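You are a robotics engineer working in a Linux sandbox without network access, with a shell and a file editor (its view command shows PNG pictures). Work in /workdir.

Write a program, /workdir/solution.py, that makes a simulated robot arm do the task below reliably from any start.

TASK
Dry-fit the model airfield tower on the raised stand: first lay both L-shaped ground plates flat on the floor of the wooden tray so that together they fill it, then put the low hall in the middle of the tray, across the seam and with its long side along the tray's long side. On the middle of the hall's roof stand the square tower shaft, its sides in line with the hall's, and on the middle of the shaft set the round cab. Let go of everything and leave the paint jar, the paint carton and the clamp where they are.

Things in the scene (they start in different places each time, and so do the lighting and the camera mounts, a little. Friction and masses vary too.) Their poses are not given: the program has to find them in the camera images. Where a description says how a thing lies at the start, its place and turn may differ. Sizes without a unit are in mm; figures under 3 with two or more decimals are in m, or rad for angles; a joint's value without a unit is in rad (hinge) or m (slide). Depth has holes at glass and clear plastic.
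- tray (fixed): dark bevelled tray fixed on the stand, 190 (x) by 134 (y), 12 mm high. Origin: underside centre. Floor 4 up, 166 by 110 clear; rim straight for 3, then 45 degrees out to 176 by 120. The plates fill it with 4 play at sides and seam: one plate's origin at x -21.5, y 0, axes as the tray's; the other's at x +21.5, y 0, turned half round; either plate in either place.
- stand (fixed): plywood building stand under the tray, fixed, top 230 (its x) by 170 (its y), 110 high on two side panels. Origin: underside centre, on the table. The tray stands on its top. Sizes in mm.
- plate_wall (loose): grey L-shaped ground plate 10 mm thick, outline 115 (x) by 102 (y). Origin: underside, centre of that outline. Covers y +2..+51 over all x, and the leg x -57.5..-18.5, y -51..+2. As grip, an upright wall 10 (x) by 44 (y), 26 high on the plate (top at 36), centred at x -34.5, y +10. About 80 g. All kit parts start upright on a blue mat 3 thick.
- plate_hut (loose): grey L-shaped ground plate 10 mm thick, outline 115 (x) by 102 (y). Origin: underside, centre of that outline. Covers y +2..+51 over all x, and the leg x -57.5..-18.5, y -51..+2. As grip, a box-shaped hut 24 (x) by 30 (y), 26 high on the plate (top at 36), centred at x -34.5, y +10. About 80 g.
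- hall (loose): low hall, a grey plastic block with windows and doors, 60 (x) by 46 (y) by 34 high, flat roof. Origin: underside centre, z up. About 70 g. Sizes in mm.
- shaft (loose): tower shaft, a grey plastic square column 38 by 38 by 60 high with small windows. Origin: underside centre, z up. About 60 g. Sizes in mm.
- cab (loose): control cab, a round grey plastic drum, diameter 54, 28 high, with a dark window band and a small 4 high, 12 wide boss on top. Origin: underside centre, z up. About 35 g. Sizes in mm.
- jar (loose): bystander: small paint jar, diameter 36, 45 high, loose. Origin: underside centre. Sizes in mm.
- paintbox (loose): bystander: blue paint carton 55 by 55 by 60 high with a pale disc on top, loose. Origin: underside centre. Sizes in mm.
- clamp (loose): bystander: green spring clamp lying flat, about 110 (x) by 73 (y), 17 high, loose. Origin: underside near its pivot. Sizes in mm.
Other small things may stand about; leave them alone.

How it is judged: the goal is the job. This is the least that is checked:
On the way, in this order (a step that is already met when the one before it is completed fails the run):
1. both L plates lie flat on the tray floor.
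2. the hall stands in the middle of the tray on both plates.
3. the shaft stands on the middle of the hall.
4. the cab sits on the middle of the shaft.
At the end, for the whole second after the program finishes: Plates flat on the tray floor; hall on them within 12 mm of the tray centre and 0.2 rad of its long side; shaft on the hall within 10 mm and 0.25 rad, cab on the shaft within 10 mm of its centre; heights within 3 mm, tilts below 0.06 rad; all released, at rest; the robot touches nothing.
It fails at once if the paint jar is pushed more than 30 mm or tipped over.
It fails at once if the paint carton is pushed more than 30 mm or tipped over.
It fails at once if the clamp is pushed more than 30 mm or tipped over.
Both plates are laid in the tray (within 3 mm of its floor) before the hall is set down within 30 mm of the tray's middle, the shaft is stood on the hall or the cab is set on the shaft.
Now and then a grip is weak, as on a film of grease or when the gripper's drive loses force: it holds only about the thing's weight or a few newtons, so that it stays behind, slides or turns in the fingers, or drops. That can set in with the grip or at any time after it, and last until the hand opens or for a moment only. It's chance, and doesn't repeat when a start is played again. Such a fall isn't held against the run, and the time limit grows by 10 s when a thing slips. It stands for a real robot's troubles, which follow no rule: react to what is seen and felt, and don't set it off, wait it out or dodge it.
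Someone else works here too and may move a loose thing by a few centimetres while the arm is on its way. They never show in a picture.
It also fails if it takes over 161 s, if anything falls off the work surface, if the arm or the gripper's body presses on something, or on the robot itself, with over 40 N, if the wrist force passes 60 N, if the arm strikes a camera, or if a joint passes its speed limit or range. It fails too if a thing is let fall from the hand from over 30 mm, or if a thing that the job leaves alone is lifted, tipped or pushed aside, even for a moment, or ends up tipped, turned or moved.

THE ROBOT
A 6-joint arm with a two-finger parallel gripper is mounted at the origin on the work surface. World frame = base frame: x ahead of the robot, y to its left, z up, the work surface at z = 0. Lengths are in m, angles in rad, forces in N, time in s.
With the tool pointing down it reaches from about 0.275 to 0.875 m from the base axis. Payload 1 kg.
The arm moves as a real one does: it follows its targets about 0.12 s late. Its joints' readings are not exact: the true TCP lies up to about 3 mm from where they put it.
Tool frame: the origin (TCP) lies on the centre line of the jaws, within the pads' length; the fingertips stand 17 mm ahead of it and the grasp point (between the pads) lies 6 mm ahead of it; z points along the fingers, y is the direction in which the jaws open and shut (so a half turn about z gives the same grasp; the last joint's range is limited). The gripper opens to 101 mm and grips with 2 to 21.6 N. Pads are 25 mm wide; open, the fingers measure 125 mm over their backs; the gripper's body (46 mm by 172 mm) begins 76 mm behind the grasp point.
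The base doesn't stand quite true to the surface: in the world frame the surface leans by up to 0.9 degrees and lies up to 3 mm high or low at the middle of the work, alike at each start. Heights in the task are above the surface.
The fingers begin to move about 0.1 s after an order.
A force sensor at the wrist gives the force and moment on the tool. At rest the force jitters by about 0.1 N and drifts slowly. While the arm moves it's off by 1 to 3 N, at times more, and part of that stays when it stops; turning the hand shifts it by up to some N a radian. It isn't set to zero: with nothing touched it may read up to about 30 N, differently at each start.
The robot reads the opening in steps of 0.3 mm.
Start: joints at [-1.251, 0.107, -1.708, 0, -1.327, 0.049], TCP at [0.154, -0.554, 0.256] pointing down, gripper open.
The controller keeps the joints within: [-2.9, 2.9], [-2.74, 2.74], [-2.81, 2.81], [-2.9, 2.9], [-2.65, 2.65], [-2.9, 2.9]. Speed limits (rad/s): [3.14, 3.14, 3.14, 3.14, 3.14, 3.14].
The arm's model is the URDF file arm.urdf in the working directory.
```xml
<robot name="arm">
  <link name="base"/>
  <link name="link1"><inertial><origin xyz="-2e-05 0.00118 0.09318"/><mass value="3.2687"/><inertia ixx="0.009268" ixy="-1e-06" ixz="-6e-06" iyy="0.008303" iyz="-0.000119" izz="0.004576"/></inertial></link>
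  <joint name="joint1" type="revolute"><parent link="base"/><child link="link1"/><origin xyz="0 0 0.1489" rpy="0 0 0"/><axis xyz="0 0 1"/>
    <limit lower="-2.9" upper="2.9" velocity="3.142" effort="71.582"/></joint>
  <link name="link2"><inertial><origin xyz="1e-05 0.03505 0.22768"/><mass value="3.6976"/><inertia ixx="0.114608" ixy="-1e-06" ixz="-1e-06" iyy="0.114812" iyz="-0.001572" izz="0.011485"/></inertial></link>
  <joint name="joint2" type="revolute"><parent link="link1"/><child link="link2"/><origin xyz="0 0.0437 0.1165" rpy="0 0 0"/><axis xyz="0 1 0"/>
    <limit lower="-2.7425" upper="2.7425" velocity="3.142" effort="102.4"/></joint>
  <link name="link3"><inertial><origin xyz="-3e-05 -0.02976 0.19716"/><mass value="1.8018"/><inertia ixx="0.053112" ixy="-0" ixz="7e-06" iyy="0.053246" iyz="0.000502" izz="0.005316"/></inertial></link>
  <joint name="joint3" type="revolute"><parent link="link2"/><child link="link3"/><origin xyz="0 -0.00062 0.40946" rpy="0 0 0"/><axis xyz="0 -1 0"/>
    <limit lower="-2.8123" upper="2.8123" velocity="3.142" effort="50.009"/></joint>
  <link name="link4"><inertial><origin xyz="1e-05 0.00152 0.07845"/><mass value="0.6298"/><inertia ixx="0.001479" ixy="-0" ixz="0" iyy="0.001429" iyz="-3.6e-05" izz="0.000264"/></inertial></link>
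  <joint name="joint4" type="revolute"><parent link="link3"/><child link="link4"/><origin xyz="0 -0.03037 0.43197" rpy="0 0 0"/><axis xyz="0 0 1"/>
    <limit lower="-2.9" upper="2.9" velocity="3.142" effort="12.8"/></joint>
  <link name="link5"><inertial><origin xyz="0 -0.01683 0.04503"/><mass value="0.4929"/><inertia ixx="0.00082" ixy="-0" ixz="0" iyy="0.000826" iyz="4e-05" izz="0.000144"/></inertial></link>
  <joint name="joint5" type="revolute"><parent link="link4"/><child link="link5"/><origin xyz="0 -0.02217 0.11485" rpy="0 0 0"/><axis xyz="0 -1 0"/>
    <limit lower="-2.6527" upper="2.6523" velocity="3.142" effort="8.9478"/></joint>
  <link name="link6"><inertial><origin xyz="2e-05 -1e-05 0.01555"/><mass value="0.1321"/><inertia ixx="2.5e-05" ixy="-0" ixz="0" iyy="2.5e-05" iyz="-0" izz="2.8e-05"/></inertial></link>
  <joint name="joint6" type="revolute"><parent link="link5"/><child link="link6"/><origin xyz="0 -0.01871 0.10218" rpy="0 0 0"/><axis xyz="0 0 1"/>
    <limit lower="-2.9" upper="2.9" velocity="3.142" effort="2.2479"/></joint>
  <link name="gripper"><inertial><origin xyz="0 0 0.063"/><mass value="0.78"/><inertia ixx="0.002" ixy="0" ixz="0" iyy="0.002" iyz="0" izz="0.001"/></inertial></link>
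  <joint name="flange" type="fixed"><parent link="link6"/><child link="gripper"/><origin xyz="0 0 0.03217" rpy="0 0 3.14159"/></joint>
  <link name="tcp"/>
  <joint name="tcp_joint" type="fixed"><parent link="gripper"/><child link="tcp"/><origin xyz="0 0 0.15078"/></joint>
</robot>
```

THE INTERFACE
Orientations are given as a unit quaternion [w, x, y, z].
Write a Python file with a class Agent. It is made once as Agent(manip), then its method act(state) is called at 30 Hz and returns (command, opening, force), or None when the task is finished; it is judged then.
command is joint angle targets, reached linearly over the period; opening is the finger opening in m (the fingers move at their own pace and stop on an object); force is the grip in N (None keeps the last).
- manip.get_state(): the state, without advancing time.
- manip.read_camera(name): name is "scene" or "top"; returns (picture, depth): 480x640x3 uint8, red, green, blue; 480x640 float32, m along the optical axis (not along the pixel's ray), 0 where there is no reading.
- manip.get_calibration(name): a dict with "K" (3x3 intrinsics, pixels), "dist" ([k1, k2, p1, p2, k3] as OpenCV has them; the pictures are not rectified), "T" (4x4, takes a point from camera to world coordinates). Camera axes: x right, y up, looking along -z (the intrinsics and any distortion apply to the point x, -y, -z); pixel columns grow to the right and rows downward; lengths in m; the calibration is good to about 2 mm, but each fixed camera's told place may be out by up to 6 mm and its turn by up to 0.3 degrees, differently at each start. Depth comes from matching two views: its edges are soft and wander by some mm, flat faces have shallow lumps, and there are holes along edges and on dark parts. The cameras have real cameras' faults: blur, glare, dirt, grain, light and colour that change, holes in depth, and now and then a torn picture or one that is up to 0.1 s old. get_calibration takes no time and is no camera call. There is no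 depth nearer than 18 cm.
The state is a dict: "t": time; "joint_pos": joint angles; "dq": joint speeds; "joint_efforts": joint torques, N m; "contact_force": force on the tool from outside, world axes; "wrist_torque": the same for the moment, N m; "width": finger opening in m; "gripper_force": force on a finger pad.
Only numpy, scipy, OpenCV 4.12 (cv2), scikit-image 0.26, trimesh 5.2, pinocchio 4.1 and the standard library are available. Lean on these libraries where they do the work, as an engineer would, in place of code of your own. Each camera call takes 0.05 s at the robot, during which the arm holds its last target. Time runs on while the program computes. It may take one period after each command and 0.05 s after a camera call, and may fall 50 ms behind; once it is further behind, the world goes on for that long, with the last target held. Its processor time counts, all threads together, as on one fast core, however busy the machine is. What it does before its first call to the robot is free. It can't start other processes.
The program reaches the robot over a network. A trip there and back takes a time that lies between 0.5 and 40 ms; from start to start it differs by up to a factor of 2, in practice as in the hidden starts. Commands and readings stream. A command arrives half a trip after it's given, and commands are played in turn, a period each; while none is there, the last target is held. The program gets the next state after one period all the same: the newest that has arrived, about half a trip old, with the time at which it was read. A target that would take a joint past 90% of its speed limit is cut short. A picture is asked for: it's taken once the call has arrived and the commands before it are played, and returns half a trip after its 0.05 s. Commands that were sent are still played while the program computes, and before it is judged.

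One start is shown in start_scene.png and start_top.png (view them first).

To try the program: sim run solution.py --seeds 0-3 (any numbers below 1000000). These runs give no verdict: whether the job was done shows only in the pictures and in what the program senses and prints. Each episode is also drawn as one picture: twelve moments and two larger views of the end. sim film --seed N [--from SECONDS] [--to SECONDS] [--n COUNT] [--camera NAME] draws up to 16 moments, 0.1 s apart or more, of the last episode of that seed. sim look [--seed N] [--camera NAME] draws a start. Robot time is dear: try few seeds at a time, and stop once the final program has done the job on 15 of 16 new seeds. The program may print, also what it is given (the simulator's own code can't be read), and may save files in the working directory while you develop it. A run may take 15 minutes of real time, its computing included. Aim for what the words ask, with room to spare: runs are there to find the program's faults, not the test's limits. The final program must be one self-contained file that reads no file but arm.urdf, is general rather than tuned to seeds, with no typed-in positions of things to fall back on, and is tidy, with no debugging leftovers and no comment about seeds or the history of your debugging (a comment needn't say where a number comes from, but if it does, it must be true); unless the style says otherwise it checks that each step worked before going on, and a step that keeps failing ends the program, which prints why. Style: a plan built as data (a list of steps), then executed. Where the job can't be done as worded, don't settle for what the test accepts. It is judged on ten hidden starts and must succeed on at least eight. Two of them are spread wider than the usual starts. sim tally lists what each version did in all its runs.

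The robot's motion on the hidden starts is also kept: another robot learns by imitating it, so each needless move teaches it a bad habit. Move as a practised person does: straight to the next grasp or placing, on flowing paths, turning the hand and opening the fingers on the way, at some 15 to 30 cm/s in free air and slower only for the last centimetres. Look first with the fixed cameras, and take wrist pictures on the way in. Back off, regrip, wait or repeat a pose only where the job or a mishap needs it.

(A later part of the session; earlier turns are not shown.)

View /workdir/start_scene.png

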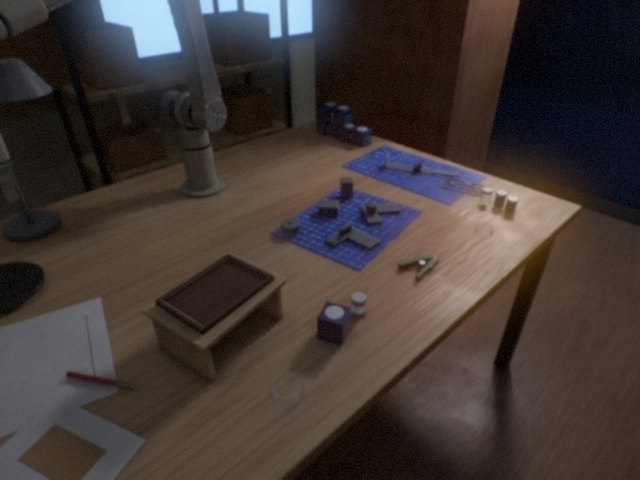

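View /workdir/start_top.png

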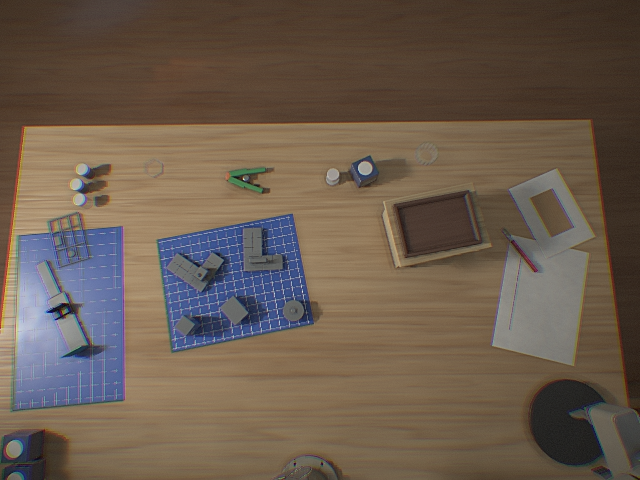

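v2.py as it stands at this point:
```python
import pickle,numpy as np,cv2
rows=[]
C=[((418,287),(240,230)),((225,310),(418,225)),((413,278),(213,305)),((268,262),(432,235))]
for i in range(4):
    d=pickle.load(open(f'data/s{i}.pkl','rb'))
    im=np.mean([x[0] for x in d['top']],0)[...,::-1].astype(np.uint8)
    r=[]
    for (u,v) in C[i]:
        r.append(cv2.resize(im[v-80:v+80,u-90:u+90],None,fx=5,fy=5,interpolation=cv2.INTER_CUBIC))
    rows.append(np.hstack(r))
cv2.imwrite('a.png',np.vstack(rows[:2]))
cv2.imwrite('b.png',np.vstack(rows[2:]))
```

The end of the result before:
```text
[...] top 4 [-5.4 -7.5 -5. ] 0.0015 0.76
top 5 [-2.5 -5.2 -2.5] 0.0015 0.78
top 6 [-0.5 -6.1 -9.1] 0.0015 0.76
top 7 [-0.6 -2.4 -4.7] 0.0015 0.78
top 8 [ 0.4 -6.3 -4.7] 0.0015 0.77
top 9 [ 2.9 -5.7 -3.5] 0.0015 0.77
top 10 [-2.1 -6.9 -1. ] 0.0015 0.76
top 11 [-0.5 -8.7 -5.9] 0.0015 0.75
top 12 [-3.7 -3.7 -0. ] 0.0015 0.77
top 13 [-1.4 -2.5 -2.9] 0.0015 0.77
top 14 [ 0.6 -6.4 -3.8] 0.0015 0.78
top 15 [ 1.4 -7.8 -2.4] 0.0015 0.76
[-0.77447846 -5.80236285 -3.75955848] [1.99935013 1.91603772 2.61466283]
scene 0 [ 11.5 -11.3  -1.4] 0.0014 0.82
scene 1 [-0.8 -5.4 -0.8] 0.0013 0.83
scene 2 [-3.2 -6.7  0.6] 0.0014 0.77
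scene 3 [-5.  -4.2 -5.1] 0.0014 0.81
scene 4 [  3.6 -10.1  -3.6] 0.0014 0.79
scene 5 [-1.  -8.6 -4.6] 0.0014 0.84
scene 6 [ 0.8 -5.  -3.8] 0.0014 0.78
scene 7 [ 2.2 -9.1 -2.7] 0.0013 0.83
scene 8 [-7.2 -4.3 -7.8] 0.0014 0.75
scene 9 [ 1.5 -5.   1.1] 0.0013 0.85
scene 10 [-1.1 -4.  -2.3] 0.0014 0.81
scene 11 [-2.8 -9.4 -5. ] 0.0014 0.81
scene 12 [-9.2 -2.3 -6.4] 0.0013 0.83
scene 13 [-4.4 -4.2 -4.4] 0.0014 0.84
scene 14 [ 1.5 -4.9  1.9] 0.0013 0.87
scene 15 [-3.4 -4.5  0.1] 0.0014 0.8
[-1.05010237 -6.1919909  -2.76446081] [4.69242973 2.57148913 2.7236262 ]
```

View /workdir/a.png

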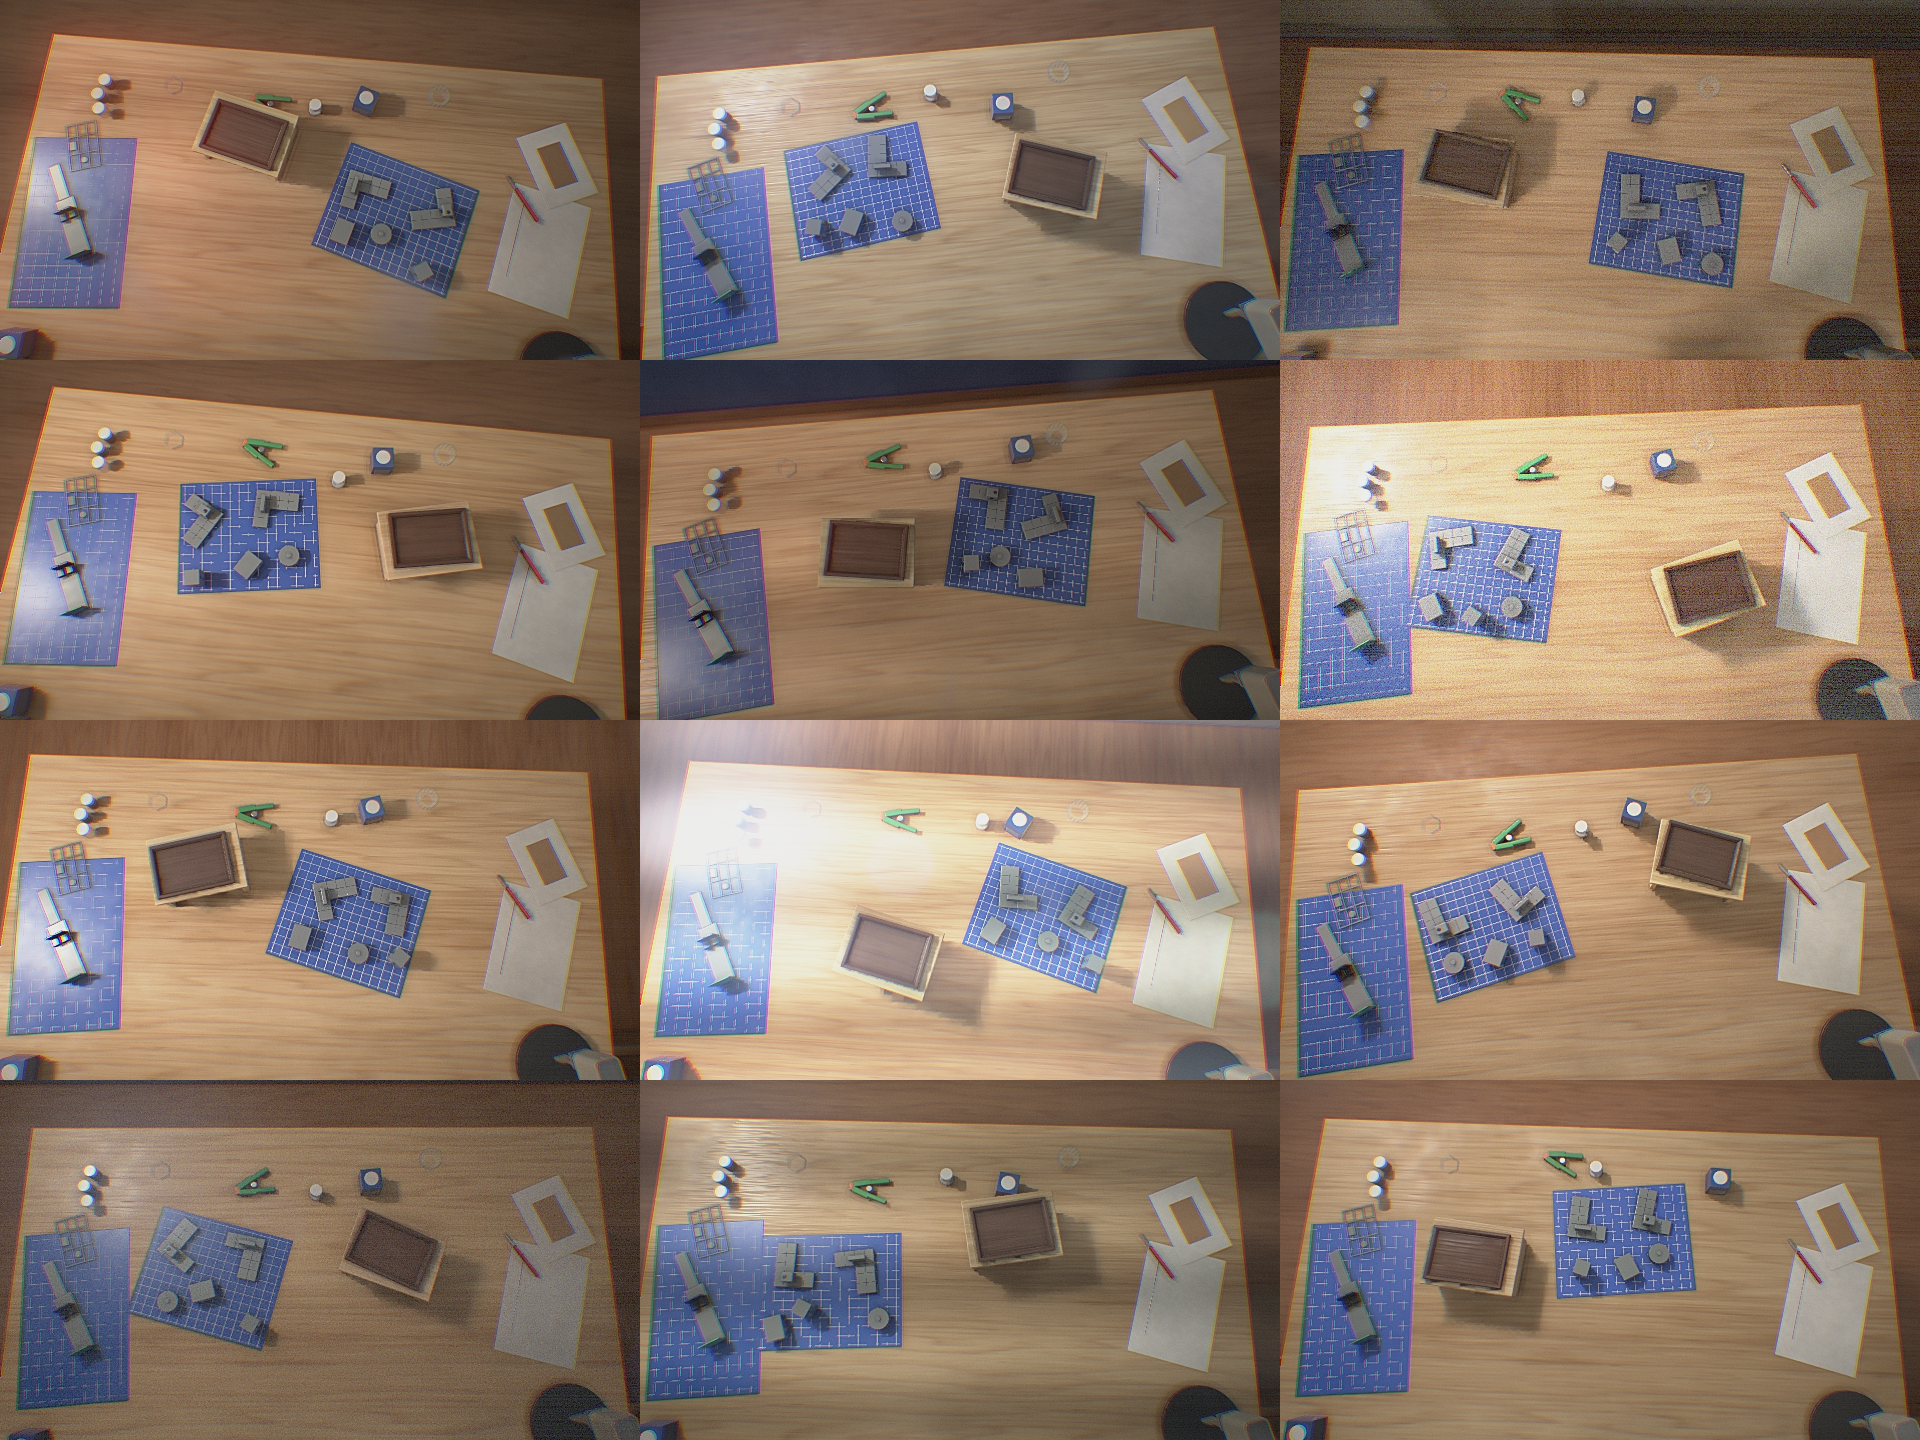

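```bash
cd /workdir; cat > p1.py <<'E'
"""Dry-fits the model airfield tower: two ground plates, the hall, the shaft and the cab."""
from dataclasses import dataclass
import os

import cv2
import numpy as np
import pinocchio as pin
from scipy.spatial.transform import Rotation

cv2.setNumThreads(1)
MM = 1e-3
DT = 1 / 30


# ---------------------------------------------------------------- geometry

def pose(x=0.0, y=0.0, z=0.0, yaw=0.0, pitch=0.0, roll=0.0):
    T = np.eye(4)
    T[:3, :3] = pin.rpy.rpyToMatrix(roll, pitch, yaw)
    T[:3, 3] = x, y, z
    return T


def apply(T, points):
    return np.asarray(points) @ T[:3, :3].T + T[:3, 3]


def yaw_of(T):
    return np.arctan2(T[1, 0], T[0, 0])


def tilt_of(T):
    return np.arccos(np.clip(T[2, 2], -1, 1))


def wrap(angle, period=2 * np.pi):
    return (angle + period / 2) % period - period / 2


# All poses are kept in the frame of the work surface. Its lean against the robot's base is
# the mean of both cameras' plane fits over many starts.
BASE_FROM_SURFACE = pose(z=0.0024, pitch=0.0060, roll=-0.0033)
SURFACE_FROM_BASE = np.linalg.inv(BASE_FROM_SURFACE)


class Prism:
    """An upright convex solid; the outline runs counter-clockwise, all given in mm."""

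    def __init__(self, outline, bottom, top):
        self.outline = np.array(outline, float) * MM
        self.bottom, self.top = bottom * MM, top * MM
        side = np.roll(self.outline, -1, 0) - self.outline
        out = np.c_[side[:, 1], -side[:, 0]] / np.linalg.norm(side, axis=1)[:, None]
        self.normals = np.r_[np.c_[out, np.zeros(len(out))], [[0, 0, 1], [0, 0, -1]]]
        self.offsets = np.r_[(out * self.outline).sum(1), self.top, -self.bottom]
        self.corners = np.array([[*p, z] for z in (self.bottom, self.top) for p in self.outline])

    def hit(self, T, eye, rays):
        """Ray parameter at which each ray (3 x N) meets the solid at pose T, inf for a miss."""
        normals = self.normals @ T[:3, :3].T
        gap = (self.offsets - normals @ (eye - T[:3, 3])).astype(np.float32)
        rate = (normals.astype(np.float32) @ rays) / gap[:, None]
        outside = gap < 0
        enter, leave = rate[outside].min(0), rate[~outside].max(0)
        return np.where(enter > np.maximum(leave, 0), 1 / np.maximum(enter, 1e-6), np.inf)


def box(x0, x1, y0, y1, z0, z1):
    return Prism([(x0, y0), (x1, y0), (x1, y1), (x0, y1)], z0, z1)


def drum(diameter, z0, z1, sides=16):
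    a = np.arange(sides) * 2 * np.pi / sides
    radius = diameter / 2 / np.sqrt(np.sinc(2 / sides))
    return Prism(radius * np.c_[np.cos(a), np.sin(a)], z0, z1)


def corners_of(solids):
    return np.vstack([s.corners for s in solids])


def cast(bodies, eye, rays):
    """Nearest hit of each ray on a list of (solids, pose)."""
    t = np.full(rays.shape[1], np.inf, np.float32)
    for solids, T in bodies:
        for solid in solids:
            t = np.minimum(t, solid.hit(T, eye, rays))
    return t


MAT = 3 * MM
L_PLATE = [box(-57.5, 57.5, 2, 51, 0, 10), box(-57.5, -18.5, -51, 2, 0, 10)]
SHAPES = {
    "plate_wall": L_PLATE + [box(-39.5, -29.5, -12, 32, 10, 36)],
    "plate_hut": L_PLATE + [box(-46.5, -22.5, -5, 25, 10, 36)],
    "hall": [box(-30, 30, -23, 23, 0, 34)],
    "shaft": [box(-19, 19, -19, 19, 0, 60)],
    "cab": [drum(54, 0, 28), box(-5, 5, -5, 5, 28, 32)],
    "stand": [box(-115, 115, -85, 85, 100, 110)],
    "tray": [box(-95, 95, -67, 67, 0, 4), box(-95, -85, -67, 67, 0, 12), box(85, 95, -67, 67, 0, 12),
             box(-95, 95, -67, -57, 0, 12), box(-95, 95, 57, 67, 0, 12)],
}
# The turn about z after which a thing looks the same; 0 for a round one.
PERIOD = {"plate_wall": 2 * np.pi, "plate_hut": 2 * np.pi, "hall": np.pi, "shaft": np.pi / 2,
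          "cab": 0.0, "stand": np.pi, "tray": np.pi}
E
cat > p2.py <<'E'


# ---------------------------------------------------------------- perception

CELL = 3 * MM
DEPTH_BLUR = 1.0


class Camera:
    def __init__(self, calibration):
        self.K, self.dist = calibration["K"], calibration["dist"]
        self.T = SURFACE_FROM_BASE @ calibration["T"] @ np.diag([1.0, -1, -1, 1])
        self.grid = cv2.initInverseRectificationMap(self.K, self.dist, None, np.eye(3), (640, 480), cv2.CV_32FC2)[0]
        self.aim()

    def aim(self):
        self.eye = self.T[:3, 3].copy()
        self.rays = cv2.transform(self.grid, self.T[:3, :3])

    def level(self, depth):
        """Corrects the told tilt and height so that the table is seen at z = 0."""
        points = (self.eye + self.rays[::4, ::4] * depth[::4, ::4, None]).reshape(-1, 3)
        x, y, z = points.T
        points = points[(x > 0.15) & (x < 0.88) & (abs(y) < 0.55) & (abs(z) < 0.03)]
        A = np.c_[points[:, :2] - self.eye[:2], np.ones(len(points))]
        keep = np.ones(len(points), bool)
        for limit in (10, 5, 3, 2.5, 2.5, 2.5):
            plane = np.linalg.lstsq(A[keep], points[keep, 2], rcond=None)[0]
            keep = abs(A @ plane - points[:, 2]) < limit * MM
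        self.T[:3, :3] = Rotation.from_rotvec([-plane[1], plane[0], 0]).as_matrix() @ self.T[:3, :3]
        self.T[2, 3] -= plane[2]
        self.aim()

    def project(self, points):
        local = (np.asarray(points, float) - self.eye) @ self.T[:3, :3]
        return cv2.projectPoints(local, np.zeros(3), np.zeros(3), self.K, self.dist)[0][:, 0]

    def window(self, points, margin):
        uv = self.project(points)
        u0, v0 = np.clip(uv.min(0) - margin, 0, (636, 476)).astype(int)
        u1, v1 = np.clip(uv.max(0) + margin + 1, (u0 + 4, v0 + 4), (640, 480)).astype(int)
        return np.s_[v0:v1, u0:u1]


class View:
    """One or more pictures of a still scene, averaged."""

    def __init__(self, camera, frames):
        self.camera = camera
        self.colour = sum(picture.astype(np.float32) for picture, _ in frames) / len(frames)
        count = sum((depth > 0).astype(np.float32) for _, depth in frames)
        self.depth = sum(depth for _, depth in frames) / np.maximum(count, 1)

    def points(self, window=np.s_[:, :]):
        return self.camera.eye.astype(np.float32) + self.camera.rays[window] * self.depth[window][..., None]


class HeightMap:
    """Heights seen from above on a grid; `seen` is 0 where no camera has a reading."""

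    def __init__(self, views, low, high, ceiling):
        self.low = np.array(low, float)
        size = np.round((np.array(high) - low) / CELL).astype(int) + 1
        corners = [(x, y, z) for x in (low[0], high[0]) for y in (low[1], high[1]) for z in (0, ceiling)]
        total, count = np.zeros(size), np.zeros(size)
        for view in views:
            window = view.camera.window(corners, 2)
            points = view.points(window).reshape(-1, 3)
            cell = np.round((points[:, :2] - self.low) / CELL).astype(int)
            good = (cell >= 0).all(1) & (cell < size).all(1) & (points[:, 2] < ceiling) & (points[:, 2] > -0.02)
            index = np.ravel_multi_index(cell[good].T, size)
            total += np.bincount(index, points[good, 2], total.size).reshape(size)
            count += np.bincount(index, None, total.size).reshape(size)
        total, count = (cv2.GaussianBlur(a, (0, 0), 0.6) for a in (total, count))
        self.seen = (count > 0.12).astype(np.float32)
        self.z = (total / np.maximum(count, 1e-3) * self.seen).astype(np.float32)

    def search(self, templates, floor, count=1):
        """Poses at which a template explains most of what stands above `floor`, best first."""
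        rise = np.clip(self.z - floor, 0, None) * self.seen
        root = np.sqrt(np.where(rise > 4 * MM, rise, 0)).astype(np.float32)
        best, which = None, None
        for i, (_, height, weight) in enumerate(templates):
            cost = (cv2.filter2D(root ** 2, -1, weight) - 2 * cv2.filter2D(root, -1, weight * height)
                    + cv2.filter2D(0.7 * self.seen + 0.3, -1, weight * height ** 2)) / (weight * height ** 2).sum()
            if best is None:
                best, which = cost, np.zeros(cost.shape, int)
            which[cost < best] = i
            best = np.minimum(best, cost)
        found = []
        for _ in range(count):
            i, j = np.unravel_index(best.argmin(), best.shape)
            found.append((pose(*(self.low + CELL * np.array([i, j])), floor) @ templates[which[i, j]][0], best[i, j]))
            best[max(i - 10, 0):i + 11, max(j - 10, 0):j + 11] = np.inf
        return found


def make_templates(solids, period, rest=np.eye(4), step=0.2):
    """Top views of a thing at all turns: (pose, root of height, weight over it and a margin)."""
    n = int(np.linalg.norm(apply(rest, corners_of(solids))[:, :2], axis=1).max() / CELL) + 5
    x, y = np.mgrid[-n:n + 1, -n:n + 1] * CELL
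    far = 20.0
    rays = np.float32([x.ravel(), y.ravel(), np.full(x.size, -far)])
    templates = []
    for yaw in np.linspace(0, period, max(1, round(period / step)), endpoint=False):
        T = pose(yaw=yaw) @ rest
        height = np.clip(far * (1 - cast([(solids, T)], np.array([0, 0, far]), rays)), 0, None).reshape(x.shape)
        weight = cv2.dilate((height > 0).astype(np.float32), cv2.getStructuringElement(cv2.MORPH_ELLIPSE, (9, 9)))
        templates.append((T, cv2.GaussianBlur(np.sqrt(height), (0, 0), 0.8), weight))
    return templates


class DepthPatch:
    """The heights that one view shows around a thing, to be compared with a rendered model."""

    def __init__(self, view, solids, T, scenery, hiders=()):
        camera = view.camera
        corners = apply(T, corners_of(solids))
        window = camera.window(corners, 7)
        self.eye, self.solids = camera.eye, solids
        self.height = view.points(window)[..., 2]
        self.size = self.height.shape[::-1]
        fine = cv2.resize(camera.rays[window], None, fx=2, fy=2)
        self.fine_shape = fine.shape[:2]
        self.rays = np.ascontiguousarray(fine.reshape(-1, 3).T)
        self.behind = np.minimum(cast(scenery, self.eye, self.rays), (MAT - self.eye[2]) / self.rays[2])
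        self.empty = self.render(None)
        hidden = (self.height > np.maximum(corners[:, 2].max(), self.empty) + 0.02) & (view.depth[window] > 0)
        coarse = np.ascontiguousarray(camera.rays[window].reshape(-1, 3).T)
        hidden |= np.isfinite(cast(hiders, self.eye, coarse)).reshape(hidden.shape)
        self.valid = (view.depth[window] > 0) & (cv2.dilate(hidden.astype(np.uint8), np.ones((5, 5))) == 0)

    def render(self, T):
        t = self.behind if T is None else np.minimum(self.behind, cast([(self.solids, T)], self.eye, self.rays))
        height = (np.float32(self.eye[2]) + t * self.rays[2]).astype(np.float32).reshape(self.fine_shape)
        return cv2.GaussianBlur(cv2.resize(height, self.size, interpolation=cv2.INTER_AREA), (0, 0), DEPTH_BLUR)

    def residual(self, T):
        return (self.render(T) - self.height)[self.valid]


def nudged(T, change, pivot):
    """T shifted by change[:3] and turned by the rotation vector change[3:] about the pivot."""
    D = np.eye(4)
    D[:3, :3] = pin.exp3(np.array(change[3:], float))
    D[:3, 3] = change[:3] + pivot - D[:3, :3] @ pivot
    return D @ T


FLAT, FLAT_AND_HEIGHT, FREE = (0, 1, 5), (0, 1, 2, 5), (0, 1, 2, 3, 4, 5)


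def fit_depth(views, solids, T, scenery, hiders=(), axes=FLAT, rounds=5):
    """Refines a pose by rendering and comparing; returns (pose, share that agrees, pixels that show it)."""
    patches = [DepthPatch(view, solids, T, scenery, hiders) for view in views]
    corners = corners_of(solids)
    unit = 1.3 * MM * np.r_[np.ones(3), np.full(3, 2 / np.ptp(corners, axis=0).max())]
    steps = np.diag(unit)[list(axes)]

    def residual(T):
        return np.concatenate([p.residual(T) for p in patches]) / (4 * MM)

    for _ in range(rounds):
        pivot = apply(T, corners.mean(0))
        r = residual(T)
        J = np.array([residual(nudged(T, step, pivot)) - r for step in steps])
        weighted = J / (1 + (r / 2) ** 2)
        move = -np.linalg.solve(weighted @ J.T + 2 * np.eye(len(steps)), weighted @ r)
        T = nudged(T, 1.3 * move @ steps, pivot)
        if abs(move).max() < 0.25:
            break
    agree = shown = 0
    for p in patches:
        model = p.render(T)
        rise = model - p.empty
        on = p.valid & (rise > 5 * MM)
        agree += (abs(model - p.height) < np.minimum(0.5 * rise, 8 * MM))[on].sum()
        shown += on.sum()
    return T, agree / max(shown, 1), shown
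E
cat > t1.py <<'E'
exec(open('p1.py').read()+open('p2.py').read())
import pickle,time,sys
TP={n:make_templates(SHAPES[n],PERIOD[n],step=.2 if n not in('stand','tray') else .1) for n in SHAPES}
KIT=['plate_wall','plate_hut','hall','shaft','cab']
def draw(im,cam,solids,T,o,k,col=(0,0,255)):
    for s in solids:
        uv=cam.project(apply(T,s.corners[len(s.outline):]))
        cv2.polylines(im,[np.round(((uv-o+.5)*k-.5)*16).astype(np.int32)],True,col,1,cv2.LINE_AA,4)
if __name__=='__main__':
  ims=[]
  for i in range(16):
    d=pickle.load(open(f'data/s{i}.pkl','rb'))
    t0=time.process_time();V={}
    for c in('top','scene'):
        cam=Camera(d[c+'_cal']);V[c]=View(cam,d[c][:3]);cam.level(V[c].depth)
    t1=time.process_time()
    hm=HeightMap([V['top']],(.2,-.6),(.9,.6),.16)
    W={}
    for n in KIT:
        f=hm.search(TP[n],MAT,2);W[n]=f[0][0]
        print(n,[round(float(x[1]),2) for x in f],end=' ')
    t2=time.process_time()
    print()
    for n in KIT:
        sc=[(SHAPES[m],W[m]) for m in KIT if m!=n]
        W[n],a,s=fit_depth([V['top']],SHAPES[n],W[n],sc)
        T2,a2,s2=fit_depth([V['scene']],SHAPES[n],W[n],sc,rounds=10)
        print('   ',n,W[n][:2,3].round(3),round(a,2),s,round(a2,2),s2,((T2-W[n])[:2,3]*1e3).round(1),round(wrap(yaw_of(T2)-yaw_of(W[n])),3))
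    print(i,t1-t0,t2-t1,time.process_time()-t2)
    cam=V['top'].camera
    c=cam.project([np.mean([W[n][:3,3] for n in KIT],0)])[0].astype(int)-(80,70)
    im=cv2.resize(V['top'].colour[c[1]:c[1]+140,c[0]:c[0]+160,::-1].astype(np.uint8),None,fx=4,fy=4,interpolation=cv2.INTER_CUBIC)
    for n in KIT: draw(im,cam,SHAPES[n],W[n],c,4)
    ims.append(im)
  cv2.imwrite('a.png',np.vstack([np.hstack(ims[i:i+3]) for i in range(0,9,3)]))
E
OMP_NUM_THREADS=1 python t1.py
```

View /workdir/a.png

```text
plate_wall [0.08, 0.08] plate_hut [0.06, 0.09] hall [0.12, 0.15] shaft [0.14, 0.14] cab [0.07, 0.21] 
    plate_wall [ 0.556 -0.387] 0.9 1141 0.95 1517 [-0.4 -4.4] -0.002
    plate_hut [ 0.594 -0.22 ] 0.97 1123 0.93 1152 [ 1.7 -3.2] -0.052
    hall [ 0.432 -0.243] 0.05 479 0.15 368 [-3.8  1.4] 0.363
    shaft [0.73  0.598] 0.1 391 0.12 315 [ 13.4 -15.3] -0.223
    cab [ 0.431 -0.241] 0.31 52 0.0 0 [-3.4  0.6] 0.053
0 0.163816101 1.6586371679999998 0.12969453300000033
plate_wall [0.06, 0.12] plate_hut [0.06, 0.09] hall [0.09, 0.12] shaft [0.13, 0.22] cab [0.07, 0.26] 
    plate_wall [0.47  0.346] 0.65 40 0.72 40 [ 5.5 -5. ] -0.042
    plate_hut [0.47  0.346] 0.07 120 0.92 53 [ 4.1 -4.8] -0.002
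    hall [0.34  0.321] 0.32 303 0.83 225 [ -1.7 -12.4] 0.423
    shaft [0.766 0.047] 0.03 346 0.19 475 [ 0.7 -2.3] 0.101
    cab [0.44  0.237] 0.9 441 0.98 265 [11. -7.] 0.001
1 0.19216824 2.070625268 0.13316837899999978
plate_wall [0.09, 0.14] plate_hut [0.1, 0.1] hall [0.09, 0.1] shaft [0.15, 0.26] cab [0.07, 0.23] 
    plate_wall [ 0.597 -0.268] 0.68 44 0.95 165 [-6.4 -0.3] 0.009
    plate_hut [ 0.598 -0.267] 0.04 107 0.37 227 [-7.6 -0.4] -0.038
    hall [ 0.417 -0.391] 0.28 257 0.61 458 [-20.1  13.7] 0.435
    shaft [ 0.801 -0.004] 0.03 316 0.16 517 [-4.2  0.8] 0.771
    cab [ 0.436 -0.199] 0.89 428 0.97 410 [-9.7  1.5] 0.15
2 0.18366353999999951 2.0018482130000006 0.145389636
plate_wall [0.07, 0.09] plate_hut [0.07, 0.07] hall [0.07, 0.11] shaft [0.13, 0.17] cab [0.06, 0.16] 
    plate_wall [0.596 0.072] 0.94 1055 0.98 780 [-3.7  3. ] -0.001
    plate_hut [0.647 0.203] 0.92 1036 0.99 715 [-5.4  1.7] 0.049
    hall [0.514 0.247] 0.78 523 0.95 391 [-5.5  2.5] 0.165
    shaft [0.747 0.038] 0.03 336 0.18 447 [-4.6  2.2] 0.214
    cab [0.42 0.05] 0.89 412 0.99 307 [-0.6 -1. ] -0.022
3 0.17699510099999927 2.049036098 0.08644207700000095
plate_wall [0.07, 0.11] plate_hut [0.08, 0.08] hall [0.09, 0.11] shaft [0.16, 0.19] cab [0.09, 0.22] 
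    plate_wall [ 0.552 -0.14 ] 0.7 44 1.0 19 [ 1.3 -1.4] 0.083
    plate_hut [ 0.555 -0.141] 0.2 133 0.03 116 [-2.5  0.5] 0.004
    hall [ 0.446 -0.084] 0.96 521 0.97 493 [-1.5 -1.8] 0.019
    shaft [0.784 0.011] 0.06 316 0.15 510 [-4.5  3.5] 0.654
    cab [ 0.447 -0.183] 0.86 426 0.95 426 [ 1.3 -3.3] -0.054
4 0.17508878800000005 2.1248078910000014 0.14813343899999865
plate_wall [0.08, 0.09] plate_hut [0.07, 0.09] hall [0.08, 0.1] shaft [0.12, 0.24] cab [0.11, 0.18] 
    plate_wall [0.654 0.163] 0.92 1043 0.97 728 [ 1.  -0.1] 0.062
    plate_hut [0.623 0.339] 0.95 1090 1.0 557 [ 1.3 -1.5] -0.026
    hall [0.479 0.36 ] 0.39 287 0.89 198 [-12.5   2. ] 0.727
    shaft [0.818 0.03 ] 0.07 328 0.14 499 [-2.   2.8] 0.51
    cab [0.471 0.132] 0.92 432 0.92 302 [3.5 1.3] 0.018
5 0.17403910900000064 2.197339468999999 0.09169450799999979
plate_wall [0.05, 0.09] plate_hut [0.06, 0.06] hall [0.06, 0.1] shaft [0.15, 0.23] cab [0.1, 0.18] 
    plate_wall [ 0.539 -0.136] 0.94 1129 0.97 971 [ 0.9 -3.9] -0.038
    plate_hut [ 0.521 -0.287] 0.97 1138 0.96 1269 [ 2.1 -4. ] -0.03
    hall [ 0.4  -0.21] 0.78 564 0.9 601 [ 5.4 -3.1] 0.027
    shaft [0.806 0.035] 0.05 346 0.19 504 [-1.4 -2.4] 0.104
    cab [ 0.368 -0.314] 0.98 466 0.94 468 [ 6.  -6.3] 0.128
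6 0.17337591099999905 2.110597424 0.10357699300000078
plate_wall [0.07, 0.09] plate_hut [0.07, 0.07] hall [0.11, 0.12] shaft [0.15, 0.21] cab [0.09, 0.21] 
    plate_wall [0.639 0.115] 0.95 1049 0.97 830 [ 6.8 -0.9] 0.01
    plate_hut [0.59  0.325] 0.95 1085 0.98 601 [7.6 1.4] 0.011
    hall [0.521 0.063] 0.03 460 0.1 256 [1.2 6.1] -0.333
    shaft [ 0.74  -0.043] 0.04 328 0.18 635 [0.  0.1] 0.012
    cab [0.521 0.063] 0.26 43 0.59 22 [0.4 6.5] -0.01
7 0.132688997999999 1.5889999330000002 0.06565873999999994
plate_wall [0.08, 0.11] plate_hut [0.08, 0.08] hall [0.1, 0.1] shaft [0.12, 0.18] cab [0.11, 0.2] 
    plate_wall [ 0.618 -0.259] 0.8 59 0.86 221 [4.3 7. ] 0.0
    plate_hut [ 0.619 -0.259] 0.05 113 0.78 240 [3.4 6. ] 0.074
    hall [ 0.509 -0.06 ] 0.09 244 0.84 293 [-10.9  14.5] -0.295
    shaft [0.772 0.017] 0.06 329 0.18 504 [-1.7  2.8] 0.534
    cab [ 0.521 -0.133] 0.94 419 0.98 425 [2.5 2.7] -0.005
8 0.1367738480000007 1.5622201470000014 0.11152320100000068
plate_wall [0.08, 0.12] plate_hut [0.09, 0.09] hall [0.11, 0.12] shaft [0.15, 0.24] cab [0.07, 0.23] 
    plate_wall [0.579 0.373] 0.56 52 0.84 110 [-9.  -0.3] -0.007
    plate_hut [0.579 0.373] 0.01 118 0.57 129 [-8.4 -4.7] -0.053
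    hall [0.416 0.21 ] 0.0 489 0.34 225 [-1.3 -0.4] 0.342
    shaft [ 0.743 -0.05 ] 0.04 314 0.15 571 [-4.6 -1.8] 0.61
    cab [0.417 0.21 ] 0.25 44 0.0 0 [-3.1  3.5] -0.001
9 0.1329992599999983 1.6266430669999998 0.0832145870000005
plate_wall [0.07, 0.11] plate_hut [0.08, 0.09] hall [0.07, 0.1] shaft [0.13, 0.14] cab [0.1, 0.18] 
    plate_wall [ 0.558 -0.085] 0.94 1067 0.97 953 [1.2 6.3] 0.037
    plate_hut [ 0.529 -0.222] 0.97 1085 0.99 1133 [-2.5  7.8] 0.045
    hall [0.454 0.008] 0.94 516 0.96 467 [0.7 8.7] -0.066
    shaft [ 0.782 -0.07 ] 0.05 338 0.02 550 [2.7 2.8] 0.404
    cab [ 0.415 -0.144] 0.97 420 0.96 398 [-0.2  7.3] 0.014
10 0.13770806400000168 1.6062968379999987 0.08603089200000014
plate_wall [0.05, 0.11] plate_hut [0.06, 0.08] hall [0.09, 0.1] shaft [0.15, 0.27] cab [0.16, 0.27] 
    plate_wall [ 0.619 -0.167] 0.74 43 0.86 92 [-3.9 -3.8] 0.047
    plate_hut [ 0.619 -0.168] 0.04 106 0.39 147 [-4.4 -3.5] 0.045
    hall [ 0.496 -0.101] 0.93 509 0.97 510 [-3.4 -3.3] 0.034
    shaft [ 0.802 -0.057] 0.03 321 0.2 576 [-5.1 -3.7] 0.128
    cab [ 0.474 -0.246] 0.93 428 0.98 491 [-2.  -3.7] 0.063
11 0.13496756099999985 1.5787794979999994 0.11678971399999938
plate_wall [0.08, 0.09] plate_hut [0.06, 0.08] hall [0.1, 0.15] shaft [0.14, 0.16] cab [0.16, 0.17] 
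    plate_wall [0.604 0.19 ] 0.96 1092 0.98 635 [1.  2.9] -0.011
    plate_hut [0.559 0.385] 0.95 1148 0.88 493 [2.3 2.9] 0.009
    hall [0.437 0.354] 0.53 602 0.46 333 [ 3.2 -4.8] 0.343
    shaft [0.773 0.006] 0.04 356 0.21 498 [-5.   4.7] -0.208
    cab [0.482 0.14 ] 0.35 162 0.8 226 [-8.8  7. ] -0.003
12 0.16080642500000053 1.7707798329999989 0.08328622599999846
plate_wall [0.09, 0.1] plate_hut [0.08, 0.1] hall [0.11, 0.15] shaft [0.11, 0.18] cab [0.16, 0.17] 
    plate_wall [0.576 0.191] 0.93 1072 0.97 681 [-6.4  0.5] -0.028
    plate_hut [0.607 0.344] 0.91 1056 0.96 580 [-5.3  0.4] 0.08
    hall [0.458 0.377] 0.12 485 0.13 244 [ -3.2 -18.3] 0.063
    shaft [ 0.752 -0.01 ] 0.04 314 0.18 480 [-5.6  2.1] 0.802
    cab [0.457 0.377] 0.58 55 0.0 0 [-4.5  1.3] 0.015
13 0.13989949600000173 1.864769613 0.05940490400000087
plate_wall [0.07, 0.08] plate_hut [0.06, 0.08] hall [0.09, 0.11] shaft [0.15, 0.28] cab [0.08, 0.21] 
    plate_wall [0.531 0.405] 0.02 42 0.85 34 [-1.7 -6.8] 0.038
    plate_hut [0.53  0.404] 0.71 125 0.94 47 [-0.9 -5. ] 0.07
    hall [0.417 0.368] 0.42 279 0.63 269 [-2.1 -4. ] -0.128
    shaft [0.781 0.011] 0.06 326 0.18 517 [-0.9 -3.2] 0.346
    cab [0.398 0.175] 0.93 444 0.97 269 [-5.2 -6. ] 0.076
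14 0.12131428900000074 1.604255625999997 0.08263681000000389
plate_wall [0.1, 0.17] plate_hut [0.1, 0.13] hall [0.11, 0.14] shaft [0.15, 0.17] cab [0.13, 0.19] 
    plate_wall [0.679 0.028] 0.67 55 0.75 99 [-7. -3.] 0.053
    plate_hut [0.679 0.028] 0.05 110 0.39 119 [-5.7 -4.1] 0.03
    hall [ 0.587 -0.165] 0.02 429 0.07 380 [-9.  -0.9] -0.09
    shaft [0.818 0.012] 0.05 322 0.16 526 [ 0.4 -0.1] 0.476
    cab [ 0.583 -0.164] 0.6 50 0.98 64 [-3.7 -1.2] 0.063
15 0.13690398500000356 1.5004136610000032 0.09051082299999536
```

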